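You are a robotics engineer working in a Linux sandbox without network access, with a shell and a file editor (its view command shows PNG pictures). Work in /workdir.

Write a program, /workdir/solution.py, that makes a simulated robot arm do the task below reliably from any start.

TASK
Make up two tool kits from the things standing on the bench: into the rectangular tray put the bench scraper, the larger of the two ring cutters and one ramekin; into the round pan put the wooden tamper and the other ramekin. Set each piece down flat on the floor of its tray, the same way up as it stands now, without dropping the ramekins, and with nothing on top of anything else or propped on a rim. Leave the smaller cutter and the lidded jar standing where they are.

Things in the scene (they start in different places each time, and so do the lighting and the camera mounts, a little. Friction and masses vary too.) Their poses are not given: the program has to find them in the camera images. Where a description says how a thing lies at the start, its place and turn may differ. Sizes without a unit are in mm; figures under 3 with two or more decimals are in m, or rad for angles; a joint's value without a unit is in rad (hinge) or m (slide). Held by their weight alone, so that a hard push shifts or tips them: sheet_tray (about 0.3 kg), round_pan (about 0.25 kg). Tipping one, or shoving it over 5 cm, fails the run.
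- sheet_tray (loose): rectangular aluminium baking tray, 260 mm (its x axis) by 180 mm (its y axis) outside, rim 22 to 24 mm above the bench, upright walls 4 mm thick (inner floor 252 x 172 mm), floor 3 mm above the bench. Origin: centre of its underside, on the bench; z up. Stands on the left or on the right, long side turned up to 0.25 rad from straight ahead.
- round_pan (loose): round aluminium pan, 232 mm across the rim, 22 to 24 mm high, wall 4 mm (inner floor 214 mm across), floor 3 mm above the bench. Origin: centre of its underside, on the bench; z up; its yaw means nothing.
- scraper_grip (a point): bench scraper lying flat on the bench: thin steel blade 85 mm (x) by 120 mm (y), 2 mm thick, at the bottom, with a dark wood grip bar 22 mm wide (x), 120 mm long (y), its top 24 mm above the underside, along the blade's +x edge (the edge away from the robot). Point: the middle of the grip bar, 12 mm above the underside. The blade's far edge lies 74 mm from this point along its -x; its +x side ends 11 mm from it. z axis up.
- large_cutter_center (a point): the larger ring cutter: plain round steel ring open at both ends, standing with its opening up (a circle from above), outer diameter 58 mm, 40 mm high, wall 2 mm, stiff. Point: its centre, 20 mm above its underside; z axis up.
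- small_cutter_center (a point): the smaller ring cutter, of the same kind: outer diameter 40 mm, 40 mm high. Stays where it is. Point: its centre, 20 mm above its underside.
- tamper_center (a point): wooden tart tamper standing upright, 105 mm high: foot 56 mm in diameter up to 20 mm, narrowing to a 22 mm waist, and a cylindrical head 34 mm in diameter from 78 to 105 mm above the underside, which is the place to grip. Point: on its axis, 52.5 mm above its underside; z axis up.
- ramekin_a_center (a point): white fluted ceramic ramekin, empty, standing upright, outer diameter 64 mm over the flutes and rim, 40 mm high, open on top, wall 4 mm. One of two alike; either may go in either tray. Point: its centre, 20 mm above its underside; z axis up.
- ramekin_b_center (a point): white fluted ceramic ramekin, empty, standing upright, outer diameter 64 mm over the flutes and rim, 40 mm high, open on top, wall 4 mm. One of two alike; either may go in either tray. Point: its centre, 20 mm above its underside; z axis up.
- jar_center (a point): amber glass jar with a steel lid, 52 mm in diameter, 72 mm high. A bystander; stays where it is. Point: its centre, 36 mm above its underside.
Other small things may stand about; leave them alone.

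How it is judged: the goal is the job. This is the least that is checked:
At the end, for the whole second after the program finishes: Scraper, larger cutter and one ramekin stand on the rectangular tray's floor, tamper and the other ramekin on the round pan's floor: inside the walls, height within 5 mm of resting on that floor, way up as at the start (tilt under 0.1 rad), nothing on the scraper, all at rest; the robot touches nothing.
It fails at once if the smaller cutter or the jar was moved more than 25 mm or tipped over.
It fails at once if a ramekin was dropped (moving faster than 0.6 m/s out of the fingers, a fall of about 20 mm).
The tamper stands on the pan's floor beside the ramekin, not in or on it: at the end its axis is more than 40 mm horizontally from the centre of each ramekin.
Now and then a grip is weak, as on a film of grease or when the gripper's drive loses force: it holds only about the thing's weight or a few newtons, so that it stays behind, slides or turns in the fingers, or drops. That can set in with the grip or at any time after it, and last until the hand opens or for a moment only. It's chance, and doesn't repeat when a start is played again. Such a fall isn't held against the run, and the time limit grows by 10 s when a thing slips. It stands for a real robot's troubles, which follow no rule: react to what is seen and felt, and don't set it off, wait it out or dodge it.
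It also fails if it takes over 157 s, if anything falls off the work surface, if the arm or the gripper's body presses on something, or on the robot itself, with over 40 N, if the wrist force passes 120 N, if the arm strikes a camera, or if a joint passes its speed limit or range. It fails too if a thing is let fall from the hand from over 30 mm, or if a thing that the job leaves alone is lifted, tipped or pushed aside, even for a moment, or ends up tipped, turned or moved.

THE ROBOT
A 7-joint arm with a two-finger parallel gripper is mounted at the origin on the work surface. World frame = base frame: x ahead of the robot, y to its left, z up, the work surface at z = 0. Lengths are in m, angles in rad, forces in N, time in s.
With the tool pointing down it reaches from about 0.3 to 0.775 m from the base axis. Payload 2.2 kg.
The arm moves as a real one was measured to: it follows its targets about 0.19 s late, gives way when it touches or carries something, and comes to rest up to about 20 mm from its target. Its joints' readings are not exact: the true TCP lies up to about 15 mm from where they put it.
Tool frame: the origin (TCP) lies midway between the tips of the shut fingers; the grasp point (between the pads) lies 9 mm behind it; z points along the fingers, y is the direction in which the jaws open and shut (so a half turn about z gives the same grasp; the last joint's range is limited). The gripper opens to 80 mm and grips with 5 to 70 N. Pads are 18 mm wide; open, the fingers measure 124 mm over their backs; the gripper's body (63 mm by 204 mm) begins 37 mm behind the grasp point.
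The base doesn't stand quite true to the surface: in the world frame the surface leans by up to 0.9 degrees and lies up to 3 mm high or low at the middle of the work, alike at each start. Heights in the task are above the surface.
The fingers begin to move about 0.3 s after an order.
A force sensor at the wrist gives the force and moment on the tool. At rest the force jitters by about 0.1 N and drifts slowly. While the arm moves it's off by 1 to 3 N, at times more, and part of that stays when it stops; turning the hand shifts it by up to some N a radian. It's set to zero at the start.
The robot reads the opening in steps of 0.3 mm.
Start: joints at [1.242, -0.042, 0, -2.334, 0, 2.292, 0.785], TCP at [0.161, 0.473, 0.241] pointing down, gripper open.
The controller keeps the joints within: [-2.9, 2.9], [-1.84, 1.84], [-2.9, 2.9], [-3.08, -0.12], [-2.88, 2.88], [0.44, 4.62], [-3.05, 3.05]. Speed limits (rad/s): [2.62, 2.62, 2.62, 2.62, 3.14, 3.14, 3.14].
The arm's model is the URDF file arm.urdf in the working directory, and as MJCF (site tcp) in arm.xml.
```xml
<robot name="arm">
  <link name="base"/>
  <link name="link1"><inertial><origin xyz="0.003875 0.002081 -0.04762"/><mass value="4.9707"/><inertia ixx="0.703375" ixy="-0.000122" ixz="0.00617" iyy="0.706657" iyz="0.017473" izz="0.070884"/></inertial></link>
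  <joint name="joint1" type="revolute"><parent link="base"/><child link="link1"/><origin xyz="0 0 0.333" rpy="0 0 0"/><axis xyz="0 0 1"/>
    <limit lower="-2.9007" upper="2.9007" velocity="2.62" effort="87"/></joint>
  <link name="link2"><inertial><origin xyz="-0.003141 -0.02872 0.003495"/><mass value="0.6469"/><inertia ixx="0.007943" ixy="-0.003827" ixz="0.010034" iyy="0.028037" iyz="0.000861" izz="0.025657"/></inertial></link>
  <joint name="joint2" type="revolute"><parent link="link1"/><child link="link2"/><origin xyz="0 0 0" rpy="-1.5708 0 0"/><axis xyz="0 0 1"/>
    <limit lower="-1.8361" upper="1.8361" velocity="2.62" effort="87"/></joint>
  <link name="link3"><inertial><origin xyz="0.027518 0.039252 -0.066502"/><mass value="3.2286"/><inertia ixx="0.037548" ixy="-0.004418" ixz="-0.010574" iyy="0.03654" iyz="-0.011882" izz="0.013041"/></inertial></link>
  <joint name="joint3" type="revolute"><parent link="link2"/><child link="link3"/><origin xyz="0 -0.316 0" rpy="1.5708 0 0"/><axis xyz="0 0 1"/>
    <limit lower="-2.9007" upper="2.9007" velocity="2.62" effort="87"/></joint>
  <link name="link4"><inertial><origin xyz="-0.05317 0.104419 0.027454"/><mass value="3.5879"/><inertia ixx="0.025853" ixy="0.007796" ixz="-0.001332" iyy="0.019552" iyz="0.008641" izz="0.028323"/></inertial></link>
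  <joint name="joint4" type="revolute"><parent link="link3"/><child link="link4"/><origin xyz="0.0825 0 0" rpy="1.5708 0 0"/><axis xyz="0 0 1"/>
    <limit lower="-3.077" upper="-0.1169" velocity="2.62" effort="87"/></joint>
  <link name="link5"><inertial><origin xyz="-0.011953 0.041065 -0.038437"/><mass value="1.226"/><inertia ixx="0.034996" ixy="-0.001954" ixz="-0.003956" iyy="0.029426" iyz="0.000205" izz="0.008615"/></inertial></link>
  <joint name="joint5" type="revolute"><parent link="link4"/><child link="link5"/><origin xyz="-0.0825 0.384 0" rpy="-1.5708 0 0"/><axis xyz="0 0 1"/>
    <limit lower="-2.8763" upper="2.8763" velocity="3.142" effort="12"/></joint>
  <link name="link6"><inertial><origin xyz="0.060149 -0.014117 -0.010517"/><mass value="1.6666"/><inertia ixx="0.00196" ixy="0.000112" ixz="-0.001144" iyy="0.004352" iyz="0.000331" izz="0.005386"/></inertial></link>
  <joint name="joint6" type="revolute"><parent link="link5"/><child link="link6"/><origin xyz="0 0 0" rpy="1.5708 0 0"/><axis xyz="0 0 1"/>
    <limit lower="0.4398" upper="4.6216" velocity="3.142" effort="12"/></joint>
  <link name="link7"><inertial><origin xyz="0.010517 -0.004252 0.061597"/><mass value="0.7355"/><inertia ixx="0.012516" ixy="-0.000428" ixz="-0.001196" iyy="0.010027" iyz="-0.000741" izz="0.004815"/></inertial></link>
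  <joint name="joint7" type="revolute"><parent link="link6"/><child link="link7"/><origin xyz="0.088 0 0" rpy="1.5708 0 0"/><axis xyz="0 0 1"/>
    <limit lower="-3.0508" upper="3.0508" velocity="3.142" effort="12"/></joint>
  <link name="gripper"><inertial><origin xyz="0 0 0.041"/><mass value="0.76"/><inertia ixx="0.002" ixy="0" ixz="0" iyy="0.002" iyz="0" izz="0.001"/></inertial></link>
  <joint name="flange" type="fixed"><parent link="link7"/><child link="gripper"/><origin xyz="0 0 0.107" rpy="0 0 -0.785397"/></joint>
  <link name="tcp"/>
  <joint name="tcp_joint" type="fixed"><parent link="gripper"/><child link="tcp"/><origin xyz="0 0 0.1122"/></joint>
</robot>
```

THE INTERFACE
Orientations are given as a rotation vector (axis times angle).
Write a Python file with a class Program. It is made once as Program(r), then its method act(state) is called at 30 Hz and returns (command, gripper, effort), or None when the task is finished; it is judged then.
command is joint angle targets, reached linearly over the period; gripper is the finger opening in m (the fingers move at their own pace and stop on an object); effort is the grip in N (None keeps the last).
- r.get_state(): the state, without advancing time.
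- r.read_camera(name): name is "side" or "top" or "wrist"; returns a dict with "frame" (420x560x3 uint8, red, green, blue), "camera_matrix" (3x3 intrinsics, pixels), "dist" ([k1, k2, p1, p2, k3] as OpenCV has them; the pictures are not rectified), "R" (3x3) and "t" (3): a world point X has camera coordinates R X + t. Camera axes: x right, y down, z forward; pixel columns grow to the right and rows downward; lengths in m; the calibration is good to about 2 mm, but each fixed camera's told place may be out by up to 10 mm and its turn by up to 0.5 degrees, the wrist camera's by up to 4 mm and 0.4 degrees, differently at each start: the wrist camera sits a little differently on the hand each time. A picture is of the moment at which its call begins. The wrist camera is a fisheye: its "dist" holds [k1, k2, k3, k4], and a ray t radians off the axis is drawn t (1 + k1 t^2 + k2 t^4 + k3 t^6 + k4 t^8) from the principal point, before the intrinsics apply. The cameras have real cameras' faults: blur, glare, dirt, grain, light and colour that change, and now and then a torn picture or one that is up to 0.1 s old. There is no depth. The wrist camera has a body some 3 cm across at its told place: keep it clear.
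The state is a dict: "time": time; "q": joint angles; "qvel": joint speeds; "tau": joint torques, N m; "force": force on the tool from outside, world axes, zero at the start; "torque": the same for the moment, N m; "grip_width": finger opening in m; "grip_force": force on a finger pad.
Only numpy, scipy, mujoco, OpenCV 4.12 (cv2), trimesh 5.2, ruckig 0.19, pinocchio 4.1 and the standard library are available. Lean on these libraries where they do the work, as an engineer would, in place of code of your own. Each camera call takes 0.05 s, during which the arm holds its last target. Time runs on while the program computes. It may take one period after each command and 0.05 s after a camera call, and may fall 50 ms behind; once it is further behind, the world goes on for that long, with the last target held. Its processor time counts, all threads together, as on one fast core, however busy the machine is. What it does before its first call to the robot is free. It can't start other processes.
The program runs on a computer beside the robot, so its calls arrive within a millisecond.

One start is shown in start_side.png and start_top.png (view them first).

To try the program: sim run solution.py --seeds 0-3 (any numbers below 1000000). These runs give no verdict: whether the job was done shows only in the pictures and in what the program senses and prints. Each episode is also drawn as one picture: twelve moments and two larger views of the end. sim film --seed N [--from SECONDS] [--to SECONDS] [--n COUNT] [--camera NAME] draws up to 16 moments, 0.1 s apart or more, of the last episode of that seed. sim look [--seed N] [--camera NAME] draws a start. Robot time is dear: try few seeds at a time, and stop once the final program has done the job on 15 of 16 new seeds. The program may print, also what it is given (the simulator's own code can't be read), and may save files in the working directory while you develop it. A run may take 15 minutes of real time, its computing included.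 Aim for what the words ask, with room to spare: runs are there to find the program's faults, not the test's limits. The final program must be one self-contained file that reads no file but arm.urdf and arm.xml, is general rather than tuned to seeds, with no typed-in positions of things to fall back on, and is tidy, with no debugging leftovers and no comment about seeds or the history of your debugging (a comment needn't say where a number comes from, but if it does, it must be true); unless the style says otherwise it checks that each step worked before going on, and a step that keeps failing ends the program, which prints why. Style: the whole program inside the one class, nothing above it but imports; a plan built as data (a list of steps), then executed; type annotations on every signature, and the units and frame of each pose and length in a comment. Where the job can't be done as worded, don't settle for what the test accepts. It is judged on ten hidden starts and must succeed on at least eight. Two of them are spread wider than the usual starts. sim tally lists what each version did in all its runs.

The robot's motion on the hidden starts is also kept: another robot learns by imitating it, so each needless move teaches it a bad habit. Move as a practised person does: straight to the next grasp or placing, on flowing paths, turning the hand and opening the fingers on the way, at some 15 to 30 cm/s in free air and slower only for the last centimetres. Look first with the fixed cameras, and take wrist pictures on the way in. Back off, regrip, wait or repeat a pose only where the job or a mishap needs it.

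View /workdir/start_side.png

View /workdir/start_top.png

```bash
cd /workdir; ls -la; cat arm.xml; sim --help; nproc; python3 -V
```

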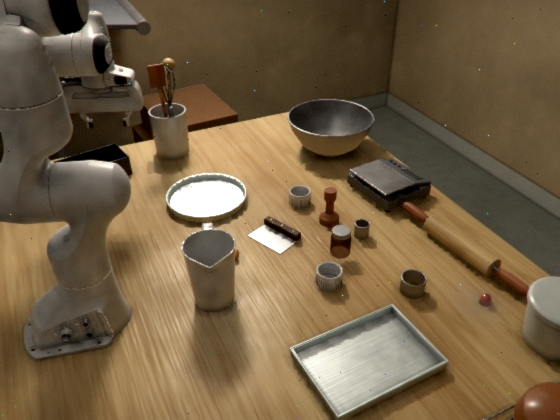

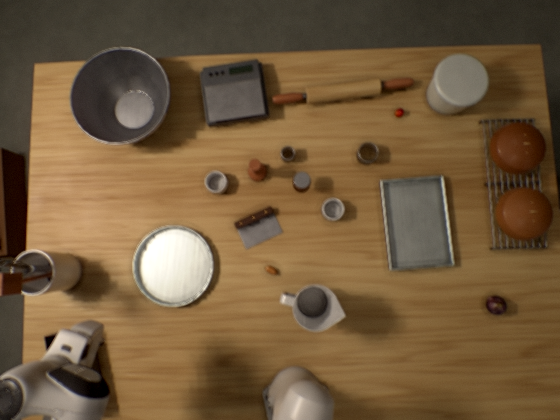

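```text
total 664
drwxr-xr-x  3 agent agent   4096 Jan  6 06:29 .
drwxr-xr-x 23 root  root    4096 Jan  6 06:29 ..
-rw-r--r--  1 agent agent   3568 Jan  1  1970 arm.urdf
-rw-r--r--  1 agent agent   2538 Jan  1  1970 arm.xml
drwxr-xr-x  2 agent agent   4096 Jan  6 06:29 pics
-rw-r--r--  1 agent agent 342482 Jan  1  1970 start_side.png
-rw-r--r--  1 agent agent 311753 Jan  1  1970 start_top.png
<mujoco model="arm">
  <compiler angle="radian" eulerseq="XYZ"/>
  <worldbody>
    <body name="link1" pos="0 0 0.333" euler="0 0 0">
      <joint name="joint1" axis="0 0 1" range="-2.9007 2.9007" armature="0.161"/>
      <inertial pos="0.003875 0.002081 -0.04762" mass="4.9707" fullinertia="0.703375 0.706657 0.070884 -0.000122 0.00617 0.017473"/>
      <body name="link2" pos="0 0 0" euler="-1.5708 0 0">
        <joint name="joint2" axis="0 0 1" range="-1.8361 1.8361" armature="0.236"/>
        <inertial pos="-0.003141 -0.02872 0.003495" mass="0.6469" fullinertia="0.007943 0.028037 0.025657 -0.003827 0.010034 0.000861"/>
        <body name="link3" pos="0 -0.316 0" euler="1.5708 0 0">
          <joint name="joint3" axis="0 0 1" range="-2.9007 2.9007" armature="0.154"/>
          <inertial pos="0.027518 0.039252 -0.066502" mass="3.2286" fullinertia="0.037548 0.03654 0.013041 -0.004418 -0.010574 -0.011882"/>
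          <body name="link4" pos="0.0825 0 0" euler="1.5708 0 0">
            <joint name="joint4" axis="0 0 1" range="-3.077 -0.1169" armature="0.104"/>
            <inertial pos="-0.05317 0.104419 0.027454" mass="3.5879" fullinertia="0.025853 0.019552 0.028323 0.007796 -0.001332 0.008641"/>
            <body name="link5" pos="-0.0825 0.384 0" euler="-1.5708 0 0">
              <joint name="joint5" axis="0 0 1" range="-2.8763 2.8763" armature="0.0567"/>
              <inertial pos="-0.011953 0.041065 -0.038437" mass="1.226" fullinertia="0.034996 0.029426 0.008615 -0.001954 -0.003956 0.000205"/>
              <body name="link6" pos="0 0 0" euler="1.5708 0 0">
                <joint name="joint6" axis="0 0 1" range="0.4398 4.6216" armature="0.0485"/>
                <inertial pos="0.060149 -0.014117 -0.010517" mass="1.6666" fullinertia="0.00196 0.004352 0.005386 0.000112 -0.001144 0.000331"/>
                <body name="link7" pos="0.088 0 0" euler="1.5708 0 0">
                  <joint name="joint7" axis="0 0 1" range="-3.0508 3.0508" armature="0.033"/>
                  <inertial pos="0.010517 -0.004252 0.061597" mass="0.7355" fullinertia="0.012516 0.010027 0.004815 -0.000428 -0.001196 -0.000741"/>
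                  <body name="gripper" pos="0 0 0.107" euler="0 0 -0.785397">
                    <inertial pos="0 0 0.041" mass="0.76" diaginertia="0.002 0.002 0.001"/>
                    <site name="tcp" pos="0 0 0.1122"/>
                  </body>
                </body>
              </body>
            </body>
          </body>
        </body>
      </body>
    </body>
  </worldbody>
</mujoco>usage: sim [-h] {run,look,film,tally} ...

positional arguments:
  {run,look,film,tally}

options:
  -h, --help            show this help message and exit
4
Python 3.13.15
```

```bash
cd /workdir; for c in run look film tally; do sim $c --help; done; sim look --seed 1; ls -la pics; sim tally
```

```text
usage: sim run [-h] [--seeds SEEDS] [--film] program

positional arguments:
  program

options:
  -h, --help     show this help message and exit
  --seeds SEEDS
  --film
usage: sim look [-h] [--seed SEED] [--camera CAMERA]

options:
  -h, --help       show this help message and exit
  --seed SEED
  --camera CAMERA
usage: sim film [-h] [--seed SEED] [--from START] [--to STOP] [--n N]
                [--camera CAMERA]

options:
  -h, --help       show this help message and exit
  --seed SEED
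  --from START
  --to STOP
  --n N
  --camera CAMERA
usage: sim tally [-h] [program]

positional arguments:
  program

options:
  -h, --help  show this help message and exit
picture: /workdir/pics/look_1.png
total 340
drwxr-xr-x 2 agent agent   4096 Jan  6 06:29 .
drwxr-xr-x 3 agent agent   4096 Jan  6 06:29 ..
-rw-r--r-- 1 agent agent 338115 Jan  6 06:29 look_1.png
no runs yet
```

```bash
cd /workdir; mkdir -p dev data; cat > dev/cap.py <<'E'
import pickle, os, glob
class Program:
    def __init__(self, r):
        self.r=r
    def act(self, s):
        d={'state':s}
        for n in ['top','side','wrist']: d[n]=[]
        for k in range(3):
            for n in ['top','side','wrist']:
                d[n].append(self.r.read_camera(n))
        i=len(glob.glob('/workdir/data/cap_*.pkl'))
        import hashlib
        h=hashlib.md5(d['top'][0]['t'].tobytes()).hexdigest()[:6]
        pickle.dump(d,open(f'data/cap_{h}.pkl','wb'))
        print(h,os.getcwd(),s)
        for n in ['top','side','wrist']:
            print(n,{k:v for k,v in d[n][0].items() if k!='frame'})
        return None
E
time sim run dev/cap.py --seeds 0-1; ls data pics
```

```text
seed 0: ran (1.75 s)
  peaks (forces smoothed over 0.04 s; joint_speed as a share of its limit): {'wrist_N': 0.04, 'joint_speed': 0.0}
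  printed:
    ad8c5c /workdir {'time': 0.0, 'q': array([ 1.24187252e+00, -3.59546254e-02,  1.52849986e-04, -2.33362608e+00,
           -1.10367363e-05,  2.29242243e+00,  7.85452127e-01]), 'qvel': array([-3.29900329e-03, -1.75785516e-03, -2.52213112e-03, -1.77970334e-05,
            1.70625810e-03,  5.19714853e-03,  4.49773726e-04]), 'tau': array([-1.79112301e-01, -2.75300378e+01, -1.75154576e-01,  2.11200750e+01,
            4.64923556e-01,  2.40066759e+00, -2.05013884e-02]), 'force': array([0., 0., 0.]), 'torque': array([-0.00205809, -0.00133125, -0.0030957 ]), 'grip_force': 0.0, 'grip_width': 0.08055999999999999}
    top {'camera_matrix': array([[405.22416667,   0.        , 279.68083333],
           [  0.        , 405.04916667, 214.365     ],
           [  0.        ,   0.        ,   1.        ]]), 'dist': array([-7.390e-03, -5.318e-02, -5.800e-04,  2.000e-05,  3.621e-02]), 'R': array([[-1.01650120e-02, -9.99948237e-01,  4.41957569e-04],
           [-9.91743504e-01,  1.00251015e-02, -1.27844908e-01],
           [ 1.27833860e-01, -1.73785358e-03, -9.91794073e-01]]), 't': array([0.01380894, 0.51350065, 1.13807749])}
    side {'camera_matrix': array([[529.43333333,   0.        , 294.2       ],
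           [  0.        , 529.43333333, 221.98333333],
           [  0.        ,   0.        ,   1.        ]]), 'dist': array([-0.0024,  0.    ,  0.    ,  0.    ,  0.    ]), 'R': array([[ 0.89582403, -0.44440609, -0.0015949 ],
           [-0.26266742, -0.52657753, -0.80853073],
           [ 0.35847614,  0.72472018, -0.5884518 ]]), 't': array([-0.44958876,  0.18530885,  1.15814266])}
    wrist {'camera_matrix': array([[366.8875,   0.    , 279.5   ],
           [  0.    , 366.625 , 209.5   ],
           [  0.    ,   0.    ,   1.    ]]), 'dist': array([-0.012,  0.   ,  0.   ,  0.   ]), 'R': array([[ 0.94651248, -0.32266567,  0.00099197],
           [-0.30387   , -0.89033458,  0.33906837],
           [-0.10852254, -0.32123388, -0.94076121]]), 't': array([0.00711825, 0.42583468, 0.50400657])}
seed 1: ran (1.75 s)
  peaks (forces smoothed over 0.04 s; joint_speed as a share of its limit): {'wrist_N': 0.04, 'joint_speed': 0.0}
  printed:
    4b1866 /workdir {'time': 0.0, 'q': array([ 1.24190592e+00, -3.59240093e-02,  1.06260719e-04, -2.33365933e+00,
           -1.59962124e-06,  2.29251079e+00,  7.85386096e-01]), 'qvel': array([-0.0028294 , -0.00056522,  0.00360479,  0.00276037,  0.00210937,
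            0.00275953,  0.00136982]), 'tau': array([-1.74641088e-01, -2.74967677e+01, -1.59160440e-01,  2.11596793e+01,
            4.94560112e-01,  2.41344563e+00, -2.10223083e-02]), 'force': array([0., 0., 0.]), 'torque': array([ 0.00305486, -0.00698939,  0.00206788]), 'grip_force': 0.0, 'grip_width': 0.08055999999999999}
    top {'camera_matrix': array([[405.22416667,   0.        , 279.68083333],
           [  0.        , 405.04916667, 214.365     ],
           [  0.        ,   0.        ,   1.        ]]), 'dist': array([-7.390e-03, -5.318e-02, -5.800e-04,  2.000e-05,  3.621e-02]), 'R': array([[-0.01989072, -0.99977523, -0.00733758],
           [-0.99035107,  0.02070888, -0.13702516],
           [ 0.13714632,  0.00454125, -0.99054039]]), 't': array([0.03838415, 0.50392347, 1.15398368])}
    side {'camera_matrix': array([[529.43333333,   0.        , 294.2       ],
           [  0.        , 529.43333333, 221.98333333],
           [  0.        ,   0.        ,   1.        ]]), 'dist': array([-0.0024,  0.    ,  0.    ,  0.    ,  0.    ]), 'R': array([[ 0.88500836, -0.46470802, -0.02840168],
           [-0.29856724, -0.51967926, -0.80049427],
           [ 0.35723634,  0.71692394, -0.59866708]]), 't': array([-0.43895094,  0.20552052,  1.15838675])}
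    wrist {'camera_matrix': array([[366.8875,   0.    , 279.5   ],
           [  0.    , 366.625 , 209.5   ],
           [  0.    ,   0.    ,   1.    ]]), 'dist': array([-0.012,  0.   ,  0.   ,  0.   ]), 'R': array([[ 0.94651248, -0.32266567,  0.00099197],
           [-0.30387   , -0.89033458,  0.33906837],
           [-0.10852254, -0.32123388, -0.94076121]]), 't': array([0.00712111, 0.42583668, 0.50399992])}
2 run
data:
cap_4b1866.pkl
cap_ad8c5c.pkl

pics:
look_1.png

real	0m27.361s
user	0m0.077s
sys	0m0.014s
```

```bash
cd /workdir; sed -i '/print(n,/d; /for n in .*wrist.\]:$/{N;}' dev/cap.py; cat > dev/cap.py <<'E'
import pickle, hashlib
class Program:
    def __init__(self, r):
        self.r=r
    def act(self, s):
        d={'state':s}
        for n in ['top','side','wrist']: d[n]=[]
        for k in range(3):
            for n in ['top','side']:
                d[n].append(self.r.read_camera(n))
        d['wrist'].append(self.r.read_camera('wrist'))
        h=hashlib.md5(d['top'][0]['t'].tobytes()).hexdigest()[:6]
        pickle.dump(d,open(f'data/cap_{h}.pkl','wb'))
        print('HASH',h)
        return None
E
time sim run dev/cap.py --seeds 2-15 > log; cd data; mv cap_ad8c5c.pkl s0.pkl; mv cap_4b1866.pkl s1.pkl; grep -E '^seed|HASH' ../log | paste - - | awk '{gsub(":","",$2); print "mv cap_"$NF".pkl s"$2".pkl"}' | sh; ls; cd ..
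cat > dev/mont.py <<'E'
import pickle,cv2,numpy as np
for cam in ['top','side']:
  for k in range(2):
    ims=[pickle.load(open(f'data/s{i}.pkl','rb'))[cam][0]['frame'][...,::-1] for i in range(8*k,8*k+8)]
    ims.append(pickle.load(open(f'data/s{k}.pkl','rb'))['wrist'][0]['frame'][...,::-1])
    cv2.imwrite(f'pics/m_{cam}{k}.png',np.vstack([np.hstack(ims[3*j:3*j+3]) for j in range(3)]))
E
python3 dev/mont.py
```

View /workdir/pics/m_top0.png

View /workdir/pics/m_side0.png

View /workdir/pics/m_top1.png

View /workdir/pics/m_side1.png

```text
s0.pkl
s1.pkl
s10.pkl
s11.pkl
s12.pkl
s13.pkl
s14.pkl
s15.pkl
s2.pkl
s3.pkl
s4.pkl
s5.pkl
s6.pkl
s7.pkl
s8.pkl
s9.pkl

real	1m45.232s
user	0m0.092s
sys	0m0.143s
```

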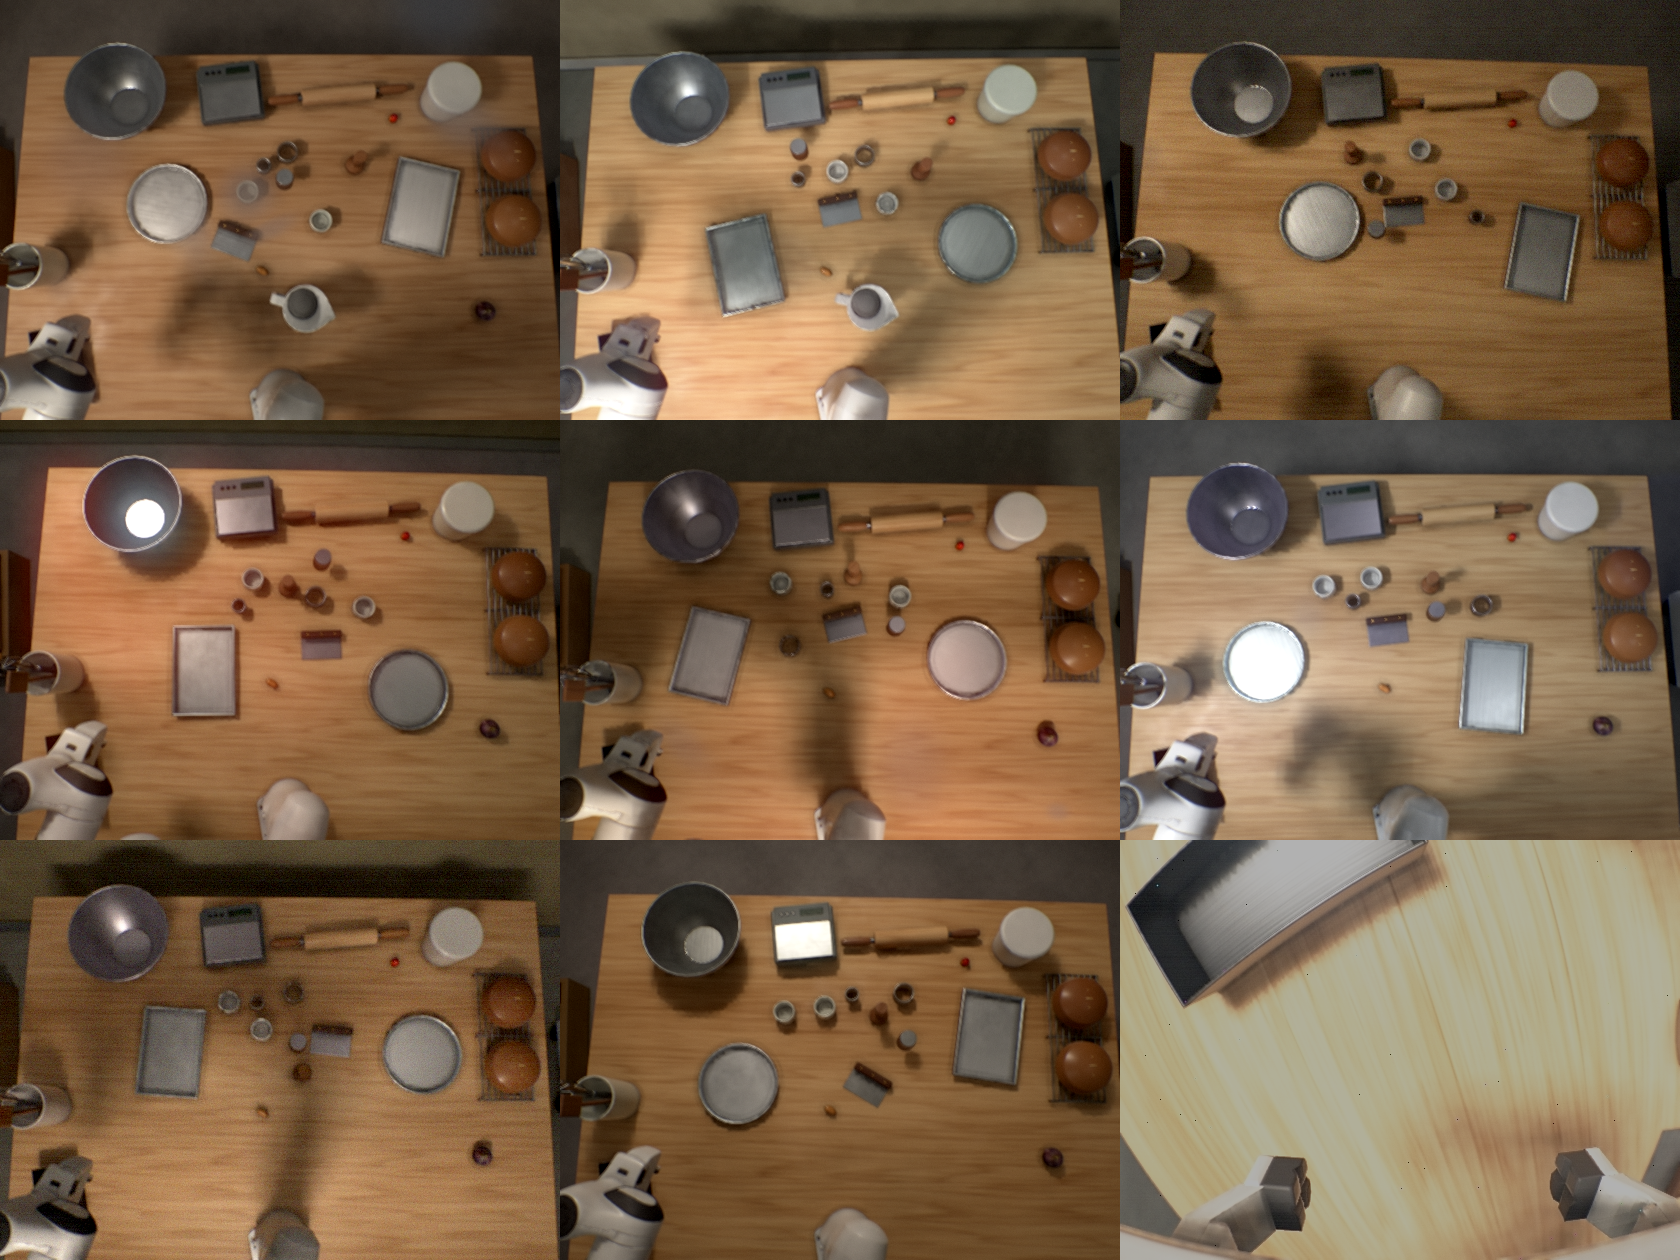

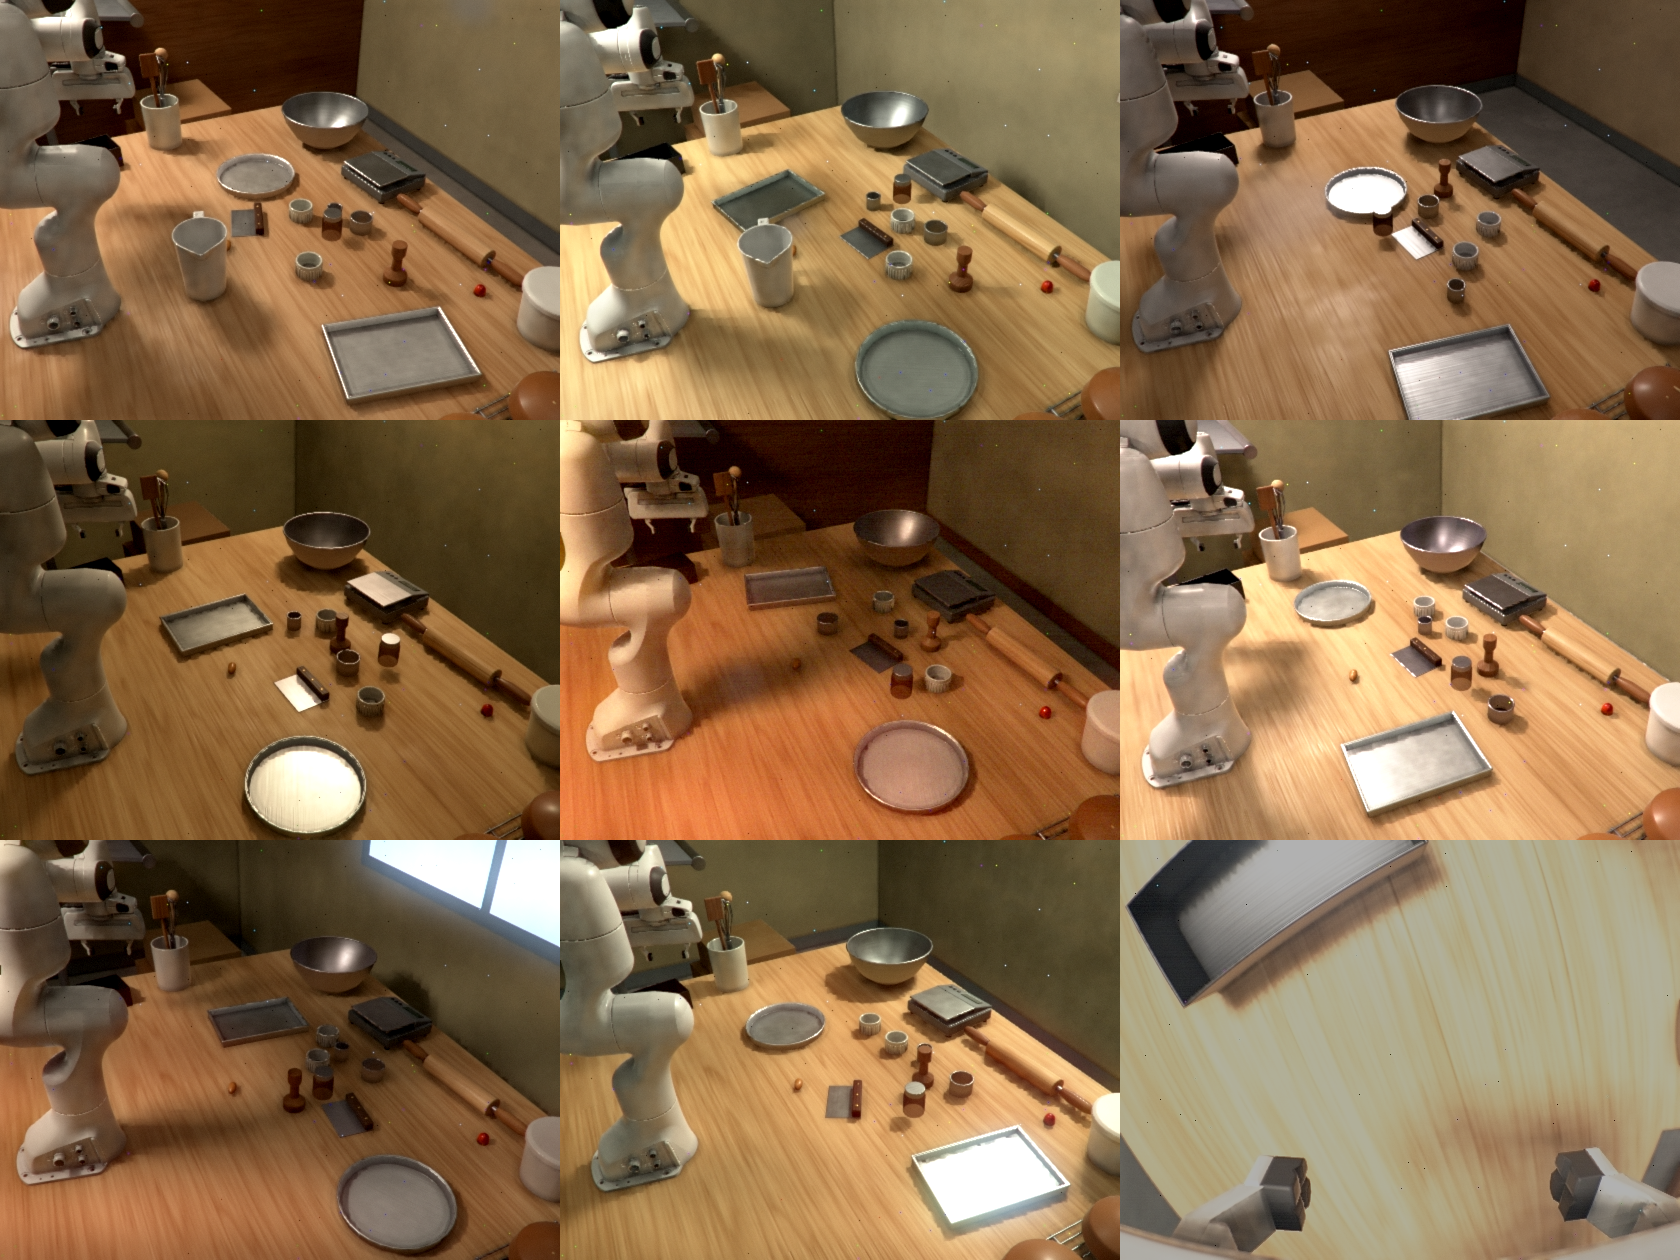

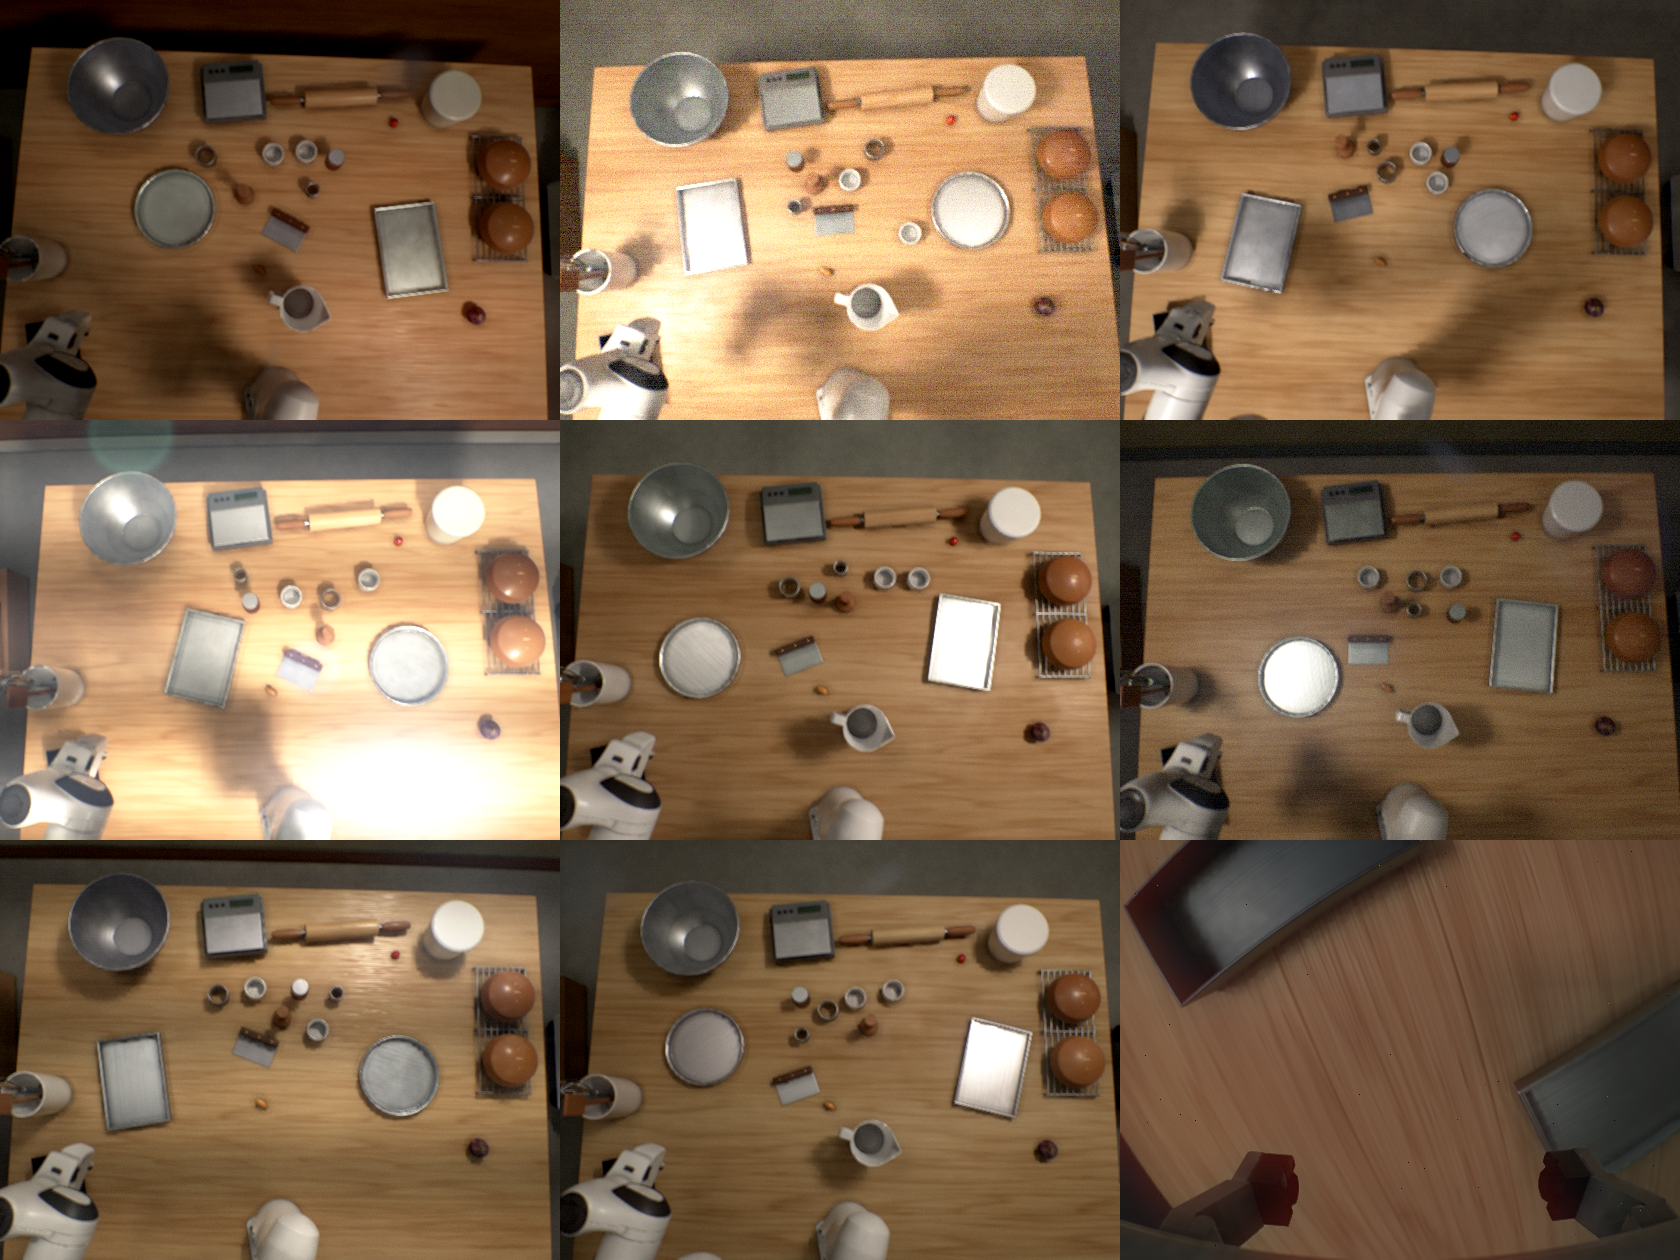

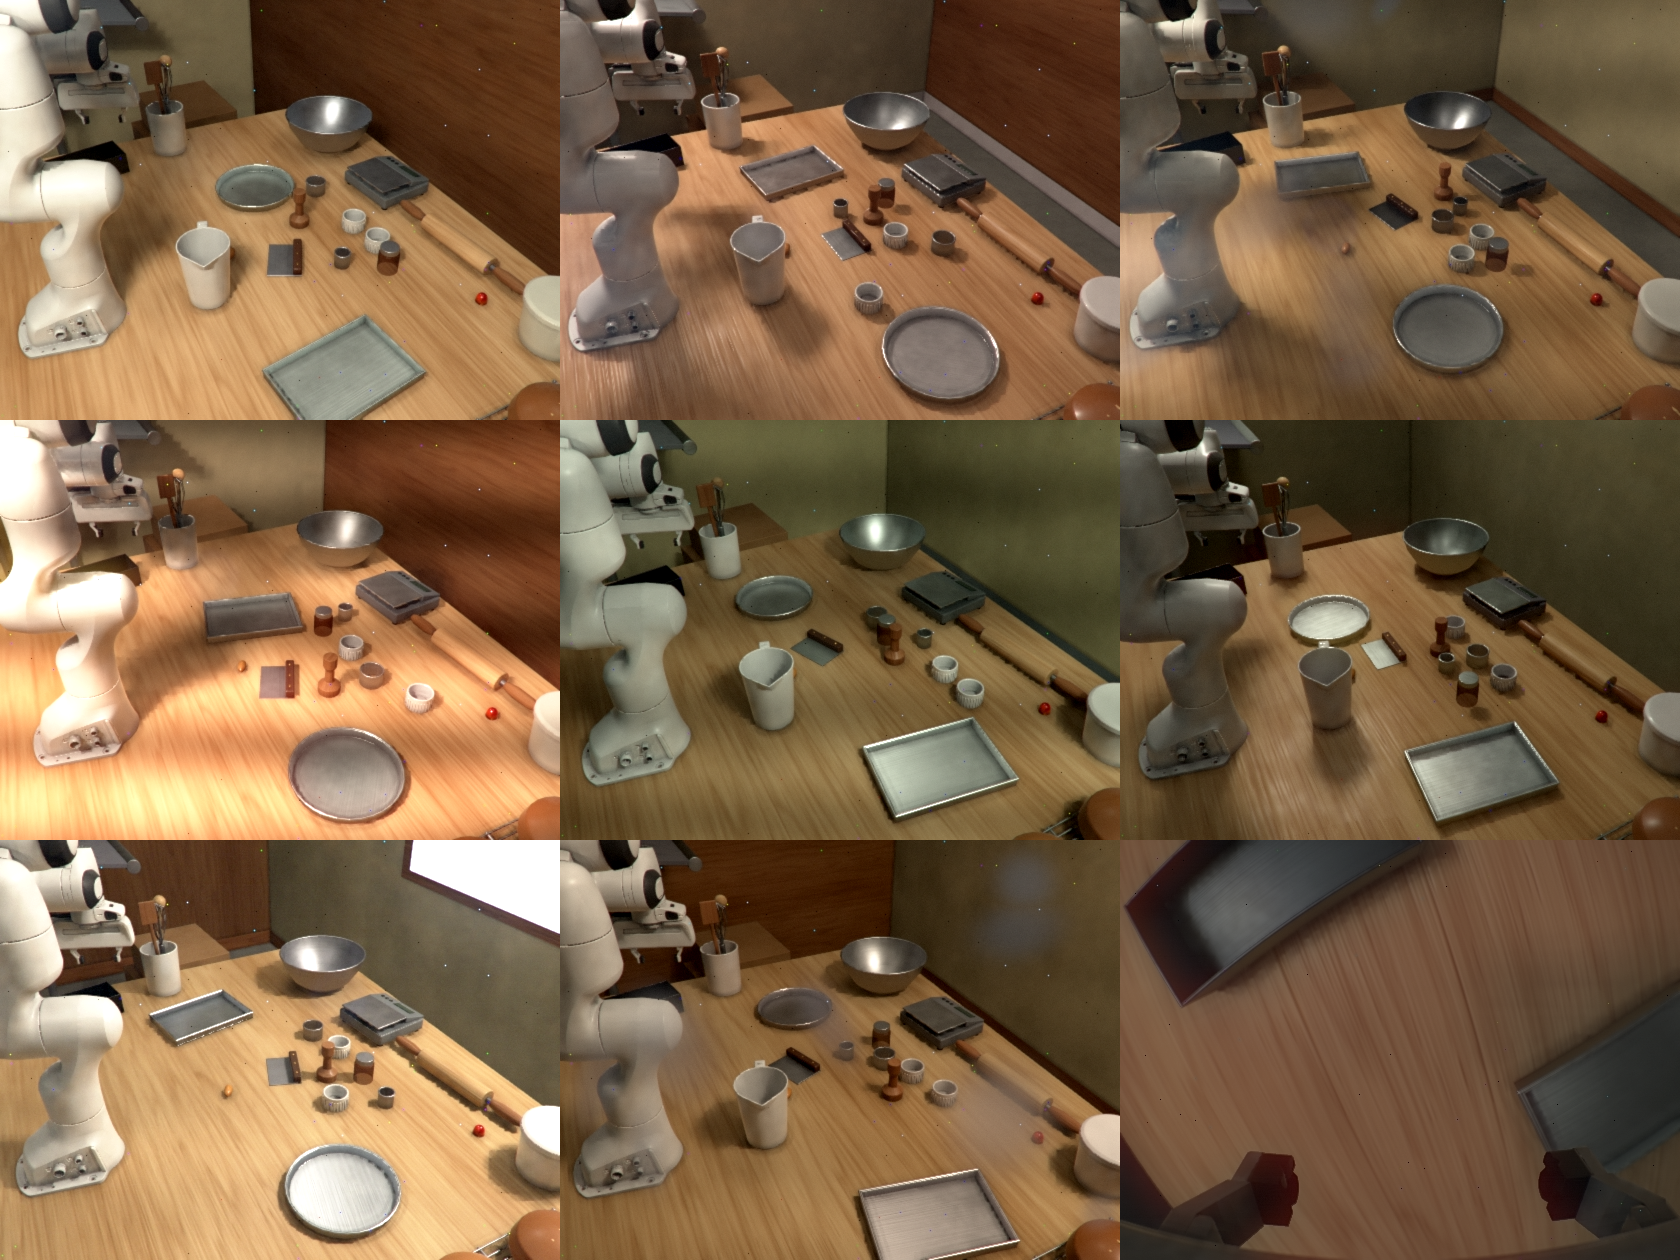

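```bash
cd /workdir; cat > dev/u.py <<'E'
import pickle,cv2,numpy as np
def load(i): return pickle.load(open(f'/workdir/data/s{i}.pkl','rb'))
def proj(c,X):
    P=X@c['R'].T+c['t']; x,y=P[...,0]/P[...,2],P[...,1]/P[...,2]; r2=x*x+y*y; d=c['dist']
    if len(d)==4:
        r=np.sqrt(r2)+1e-9;t=np.arctan(r);s=t*(1+d[0]*t*t)/r;x,y=x*s,y*s
    else:
        s=1+d[0]*r2+d[1]*r2**2+d[4]*r2**3
        x,y=x*s+2*d[2]*x*y+d[3]*(r2+2*x*x),y*s+d[2]*(r2+2*y*y)+2*d[3]*x*y
    K=c['camera_matrix'];return np.stack([K[0,0]*x+K[0,2],K[1,1]*y+K[1,2]],-1).astype(np.float32)
def plan(c,im,h,x0=.8,x1=.3,y0=.3,y1=-.3,s=.001):
    X,Y=np.meshgrid(np.arange(x0,x1,-s),np.arange(y0,y1,-s),indexing='ij')
    return cv2.remap(im,proj(c,np.stack([X,Y,0*X+h],-1)),None,cv2.INTER_CUBIC)
E
cat > dev/v1.py <<'E'
from u import *
rows=[]
for cam in ['top','side']:
  row=[]
  for i in [0,6,9]:
    d=load(i);im=np.mean([c['frame'] for c in d[cam]],0).astype(np.float32)[...,::-1].copy()
    p=plan(d[cam][0],im,.04);row.append(p*min(2,140/np.median(p[...,1])))
  rows.append(np.hstack(row))
cv2.imwrite('../pics/a.png',np.vstack(rows))
for i in range(4):
  d=load(i)
  for cam in ['top','side','wrist']:
    c=d[cam][0];print(cam,-c['R'].T@c['t'],[round(f['frame'].mean(),1) for f in d[cam]])
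import mujoco
m=mujoco.MjModel.from_xml_path('../arm.xml');dd=mujoco.MjData(m)
for i in range(3):
  d=load(i);dd.qpos[:]=d['state']['q'];mujoco.mj_kinematics(m,dd);R=dd.site_xmat[0].reshape(3,3);p=dd.site_xpos[0];c=d['wrist'][0]
  print(p,R.round(3),R.T@(-c['R'].T@c['t']-p),(R.T@c['R'].T).round(4))
E
cd dev; python3 v1.py
```

View /workdir/pics/a.png

```text
top [0.36391646 0.01063814 1.19438085] [np.float64(80.8), np.float64(87.7), np.float64(100.2)]
side [ 0.03626051 -0.94154986  0.83062198] [np.float64(93.1), np.float64(93.1), np.float64(93.1)]
wrist [0.17735694 0.54333614 0.3297557 ] [np.float64(144.6), np.float64(144.6), np.float64(144.6)]
top [0.34156003 0.0226993  1.21239929] [np.float64(113.3), np.float64(119.5), np.float64(113.3)]
side [ 0.0360191  -0.92765446  0.84553906] [np.float64(118.3), np.float64(117.4), np.float64(117.1)]
wrist [0.17735412 0.54333671 0.32974876] [np.float64(70.6), np.float64(70.6), np.float64(66.3)]
top [0.3565485  0.03773011 1.22211495] [np.float64(76.0), np.float64(86.4), np.float64(76.2)]
side [ 0.03352021 -0.92128571  0.86802455] [np.float64(86.2), np.float64(86.1), np.float64(86.1)]
wrist [0.17735637 0.54334237 0.32974198] [np.float64(110.6)]
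top [0.3691129  0.02118085 1.22209411] [np.float64(92.8), np.float64(82.9), np.float64(98.9)]
side [ 0.01573193 -0.91386419  0.83334778] [np.float64(75.9), np.float64(75.9), np.float64(75.9)]
wrist [0.17735732 0.54333896 0.32975093] [np.float64(108.4)]
[0.16134328 0.47294213 0.23856849] [[ 0.323  0.946 -0.002]
 [ 0.946 -0.323 -0.005]
 [-0.005  0.    -1.   ]] [ 0.0713142  -0.00757567 -0.09156285] [[ 3.000e-04 -9.425e-01 -3.341e-01]
 [ 1.000e+00 -1.000e-04  1.000e-03]
 [-1.000e-03 -3.341e-01  9.425e-01]]
[0.1613493  0.47294301 0.23854661] [[ 0.323  0.946 -0.002]
 [ 0.946 -0.323 -0.005]
 [-0.005 -0.    -1.   ]] [ 0.07131357 -0.00758141 -0.09157596] [[ 2.000e-04 -9.425e-01 -3.341e-01]
 [ 1.000e+00 -1.000e-04  1.000e-03]
 [-1.000e-03 -3.341e-01  9.425e-01]]
[0.16132749 0.47296971 0.23856128] [[ 0.323  0.946 -0.002]
 [ 0.946 -0.323 -0.005]
 [-0.005  0.    -1.   ]] [ 0.07130716 -0.00754439 -0.09155068] [[ 2.000e-04 -9.425e-01 -3.342e-01]
 [ 1.000e+00 -2.000e-04  1.000e-03]
 [-1.000e-03 -3.342e-01  9.425e-01]]
[ WARN:0@7.057] global loadsave.cpp:1063 imwrite_ Unsupported depth image for selected encoder is fallbacked to CV_8U.
```

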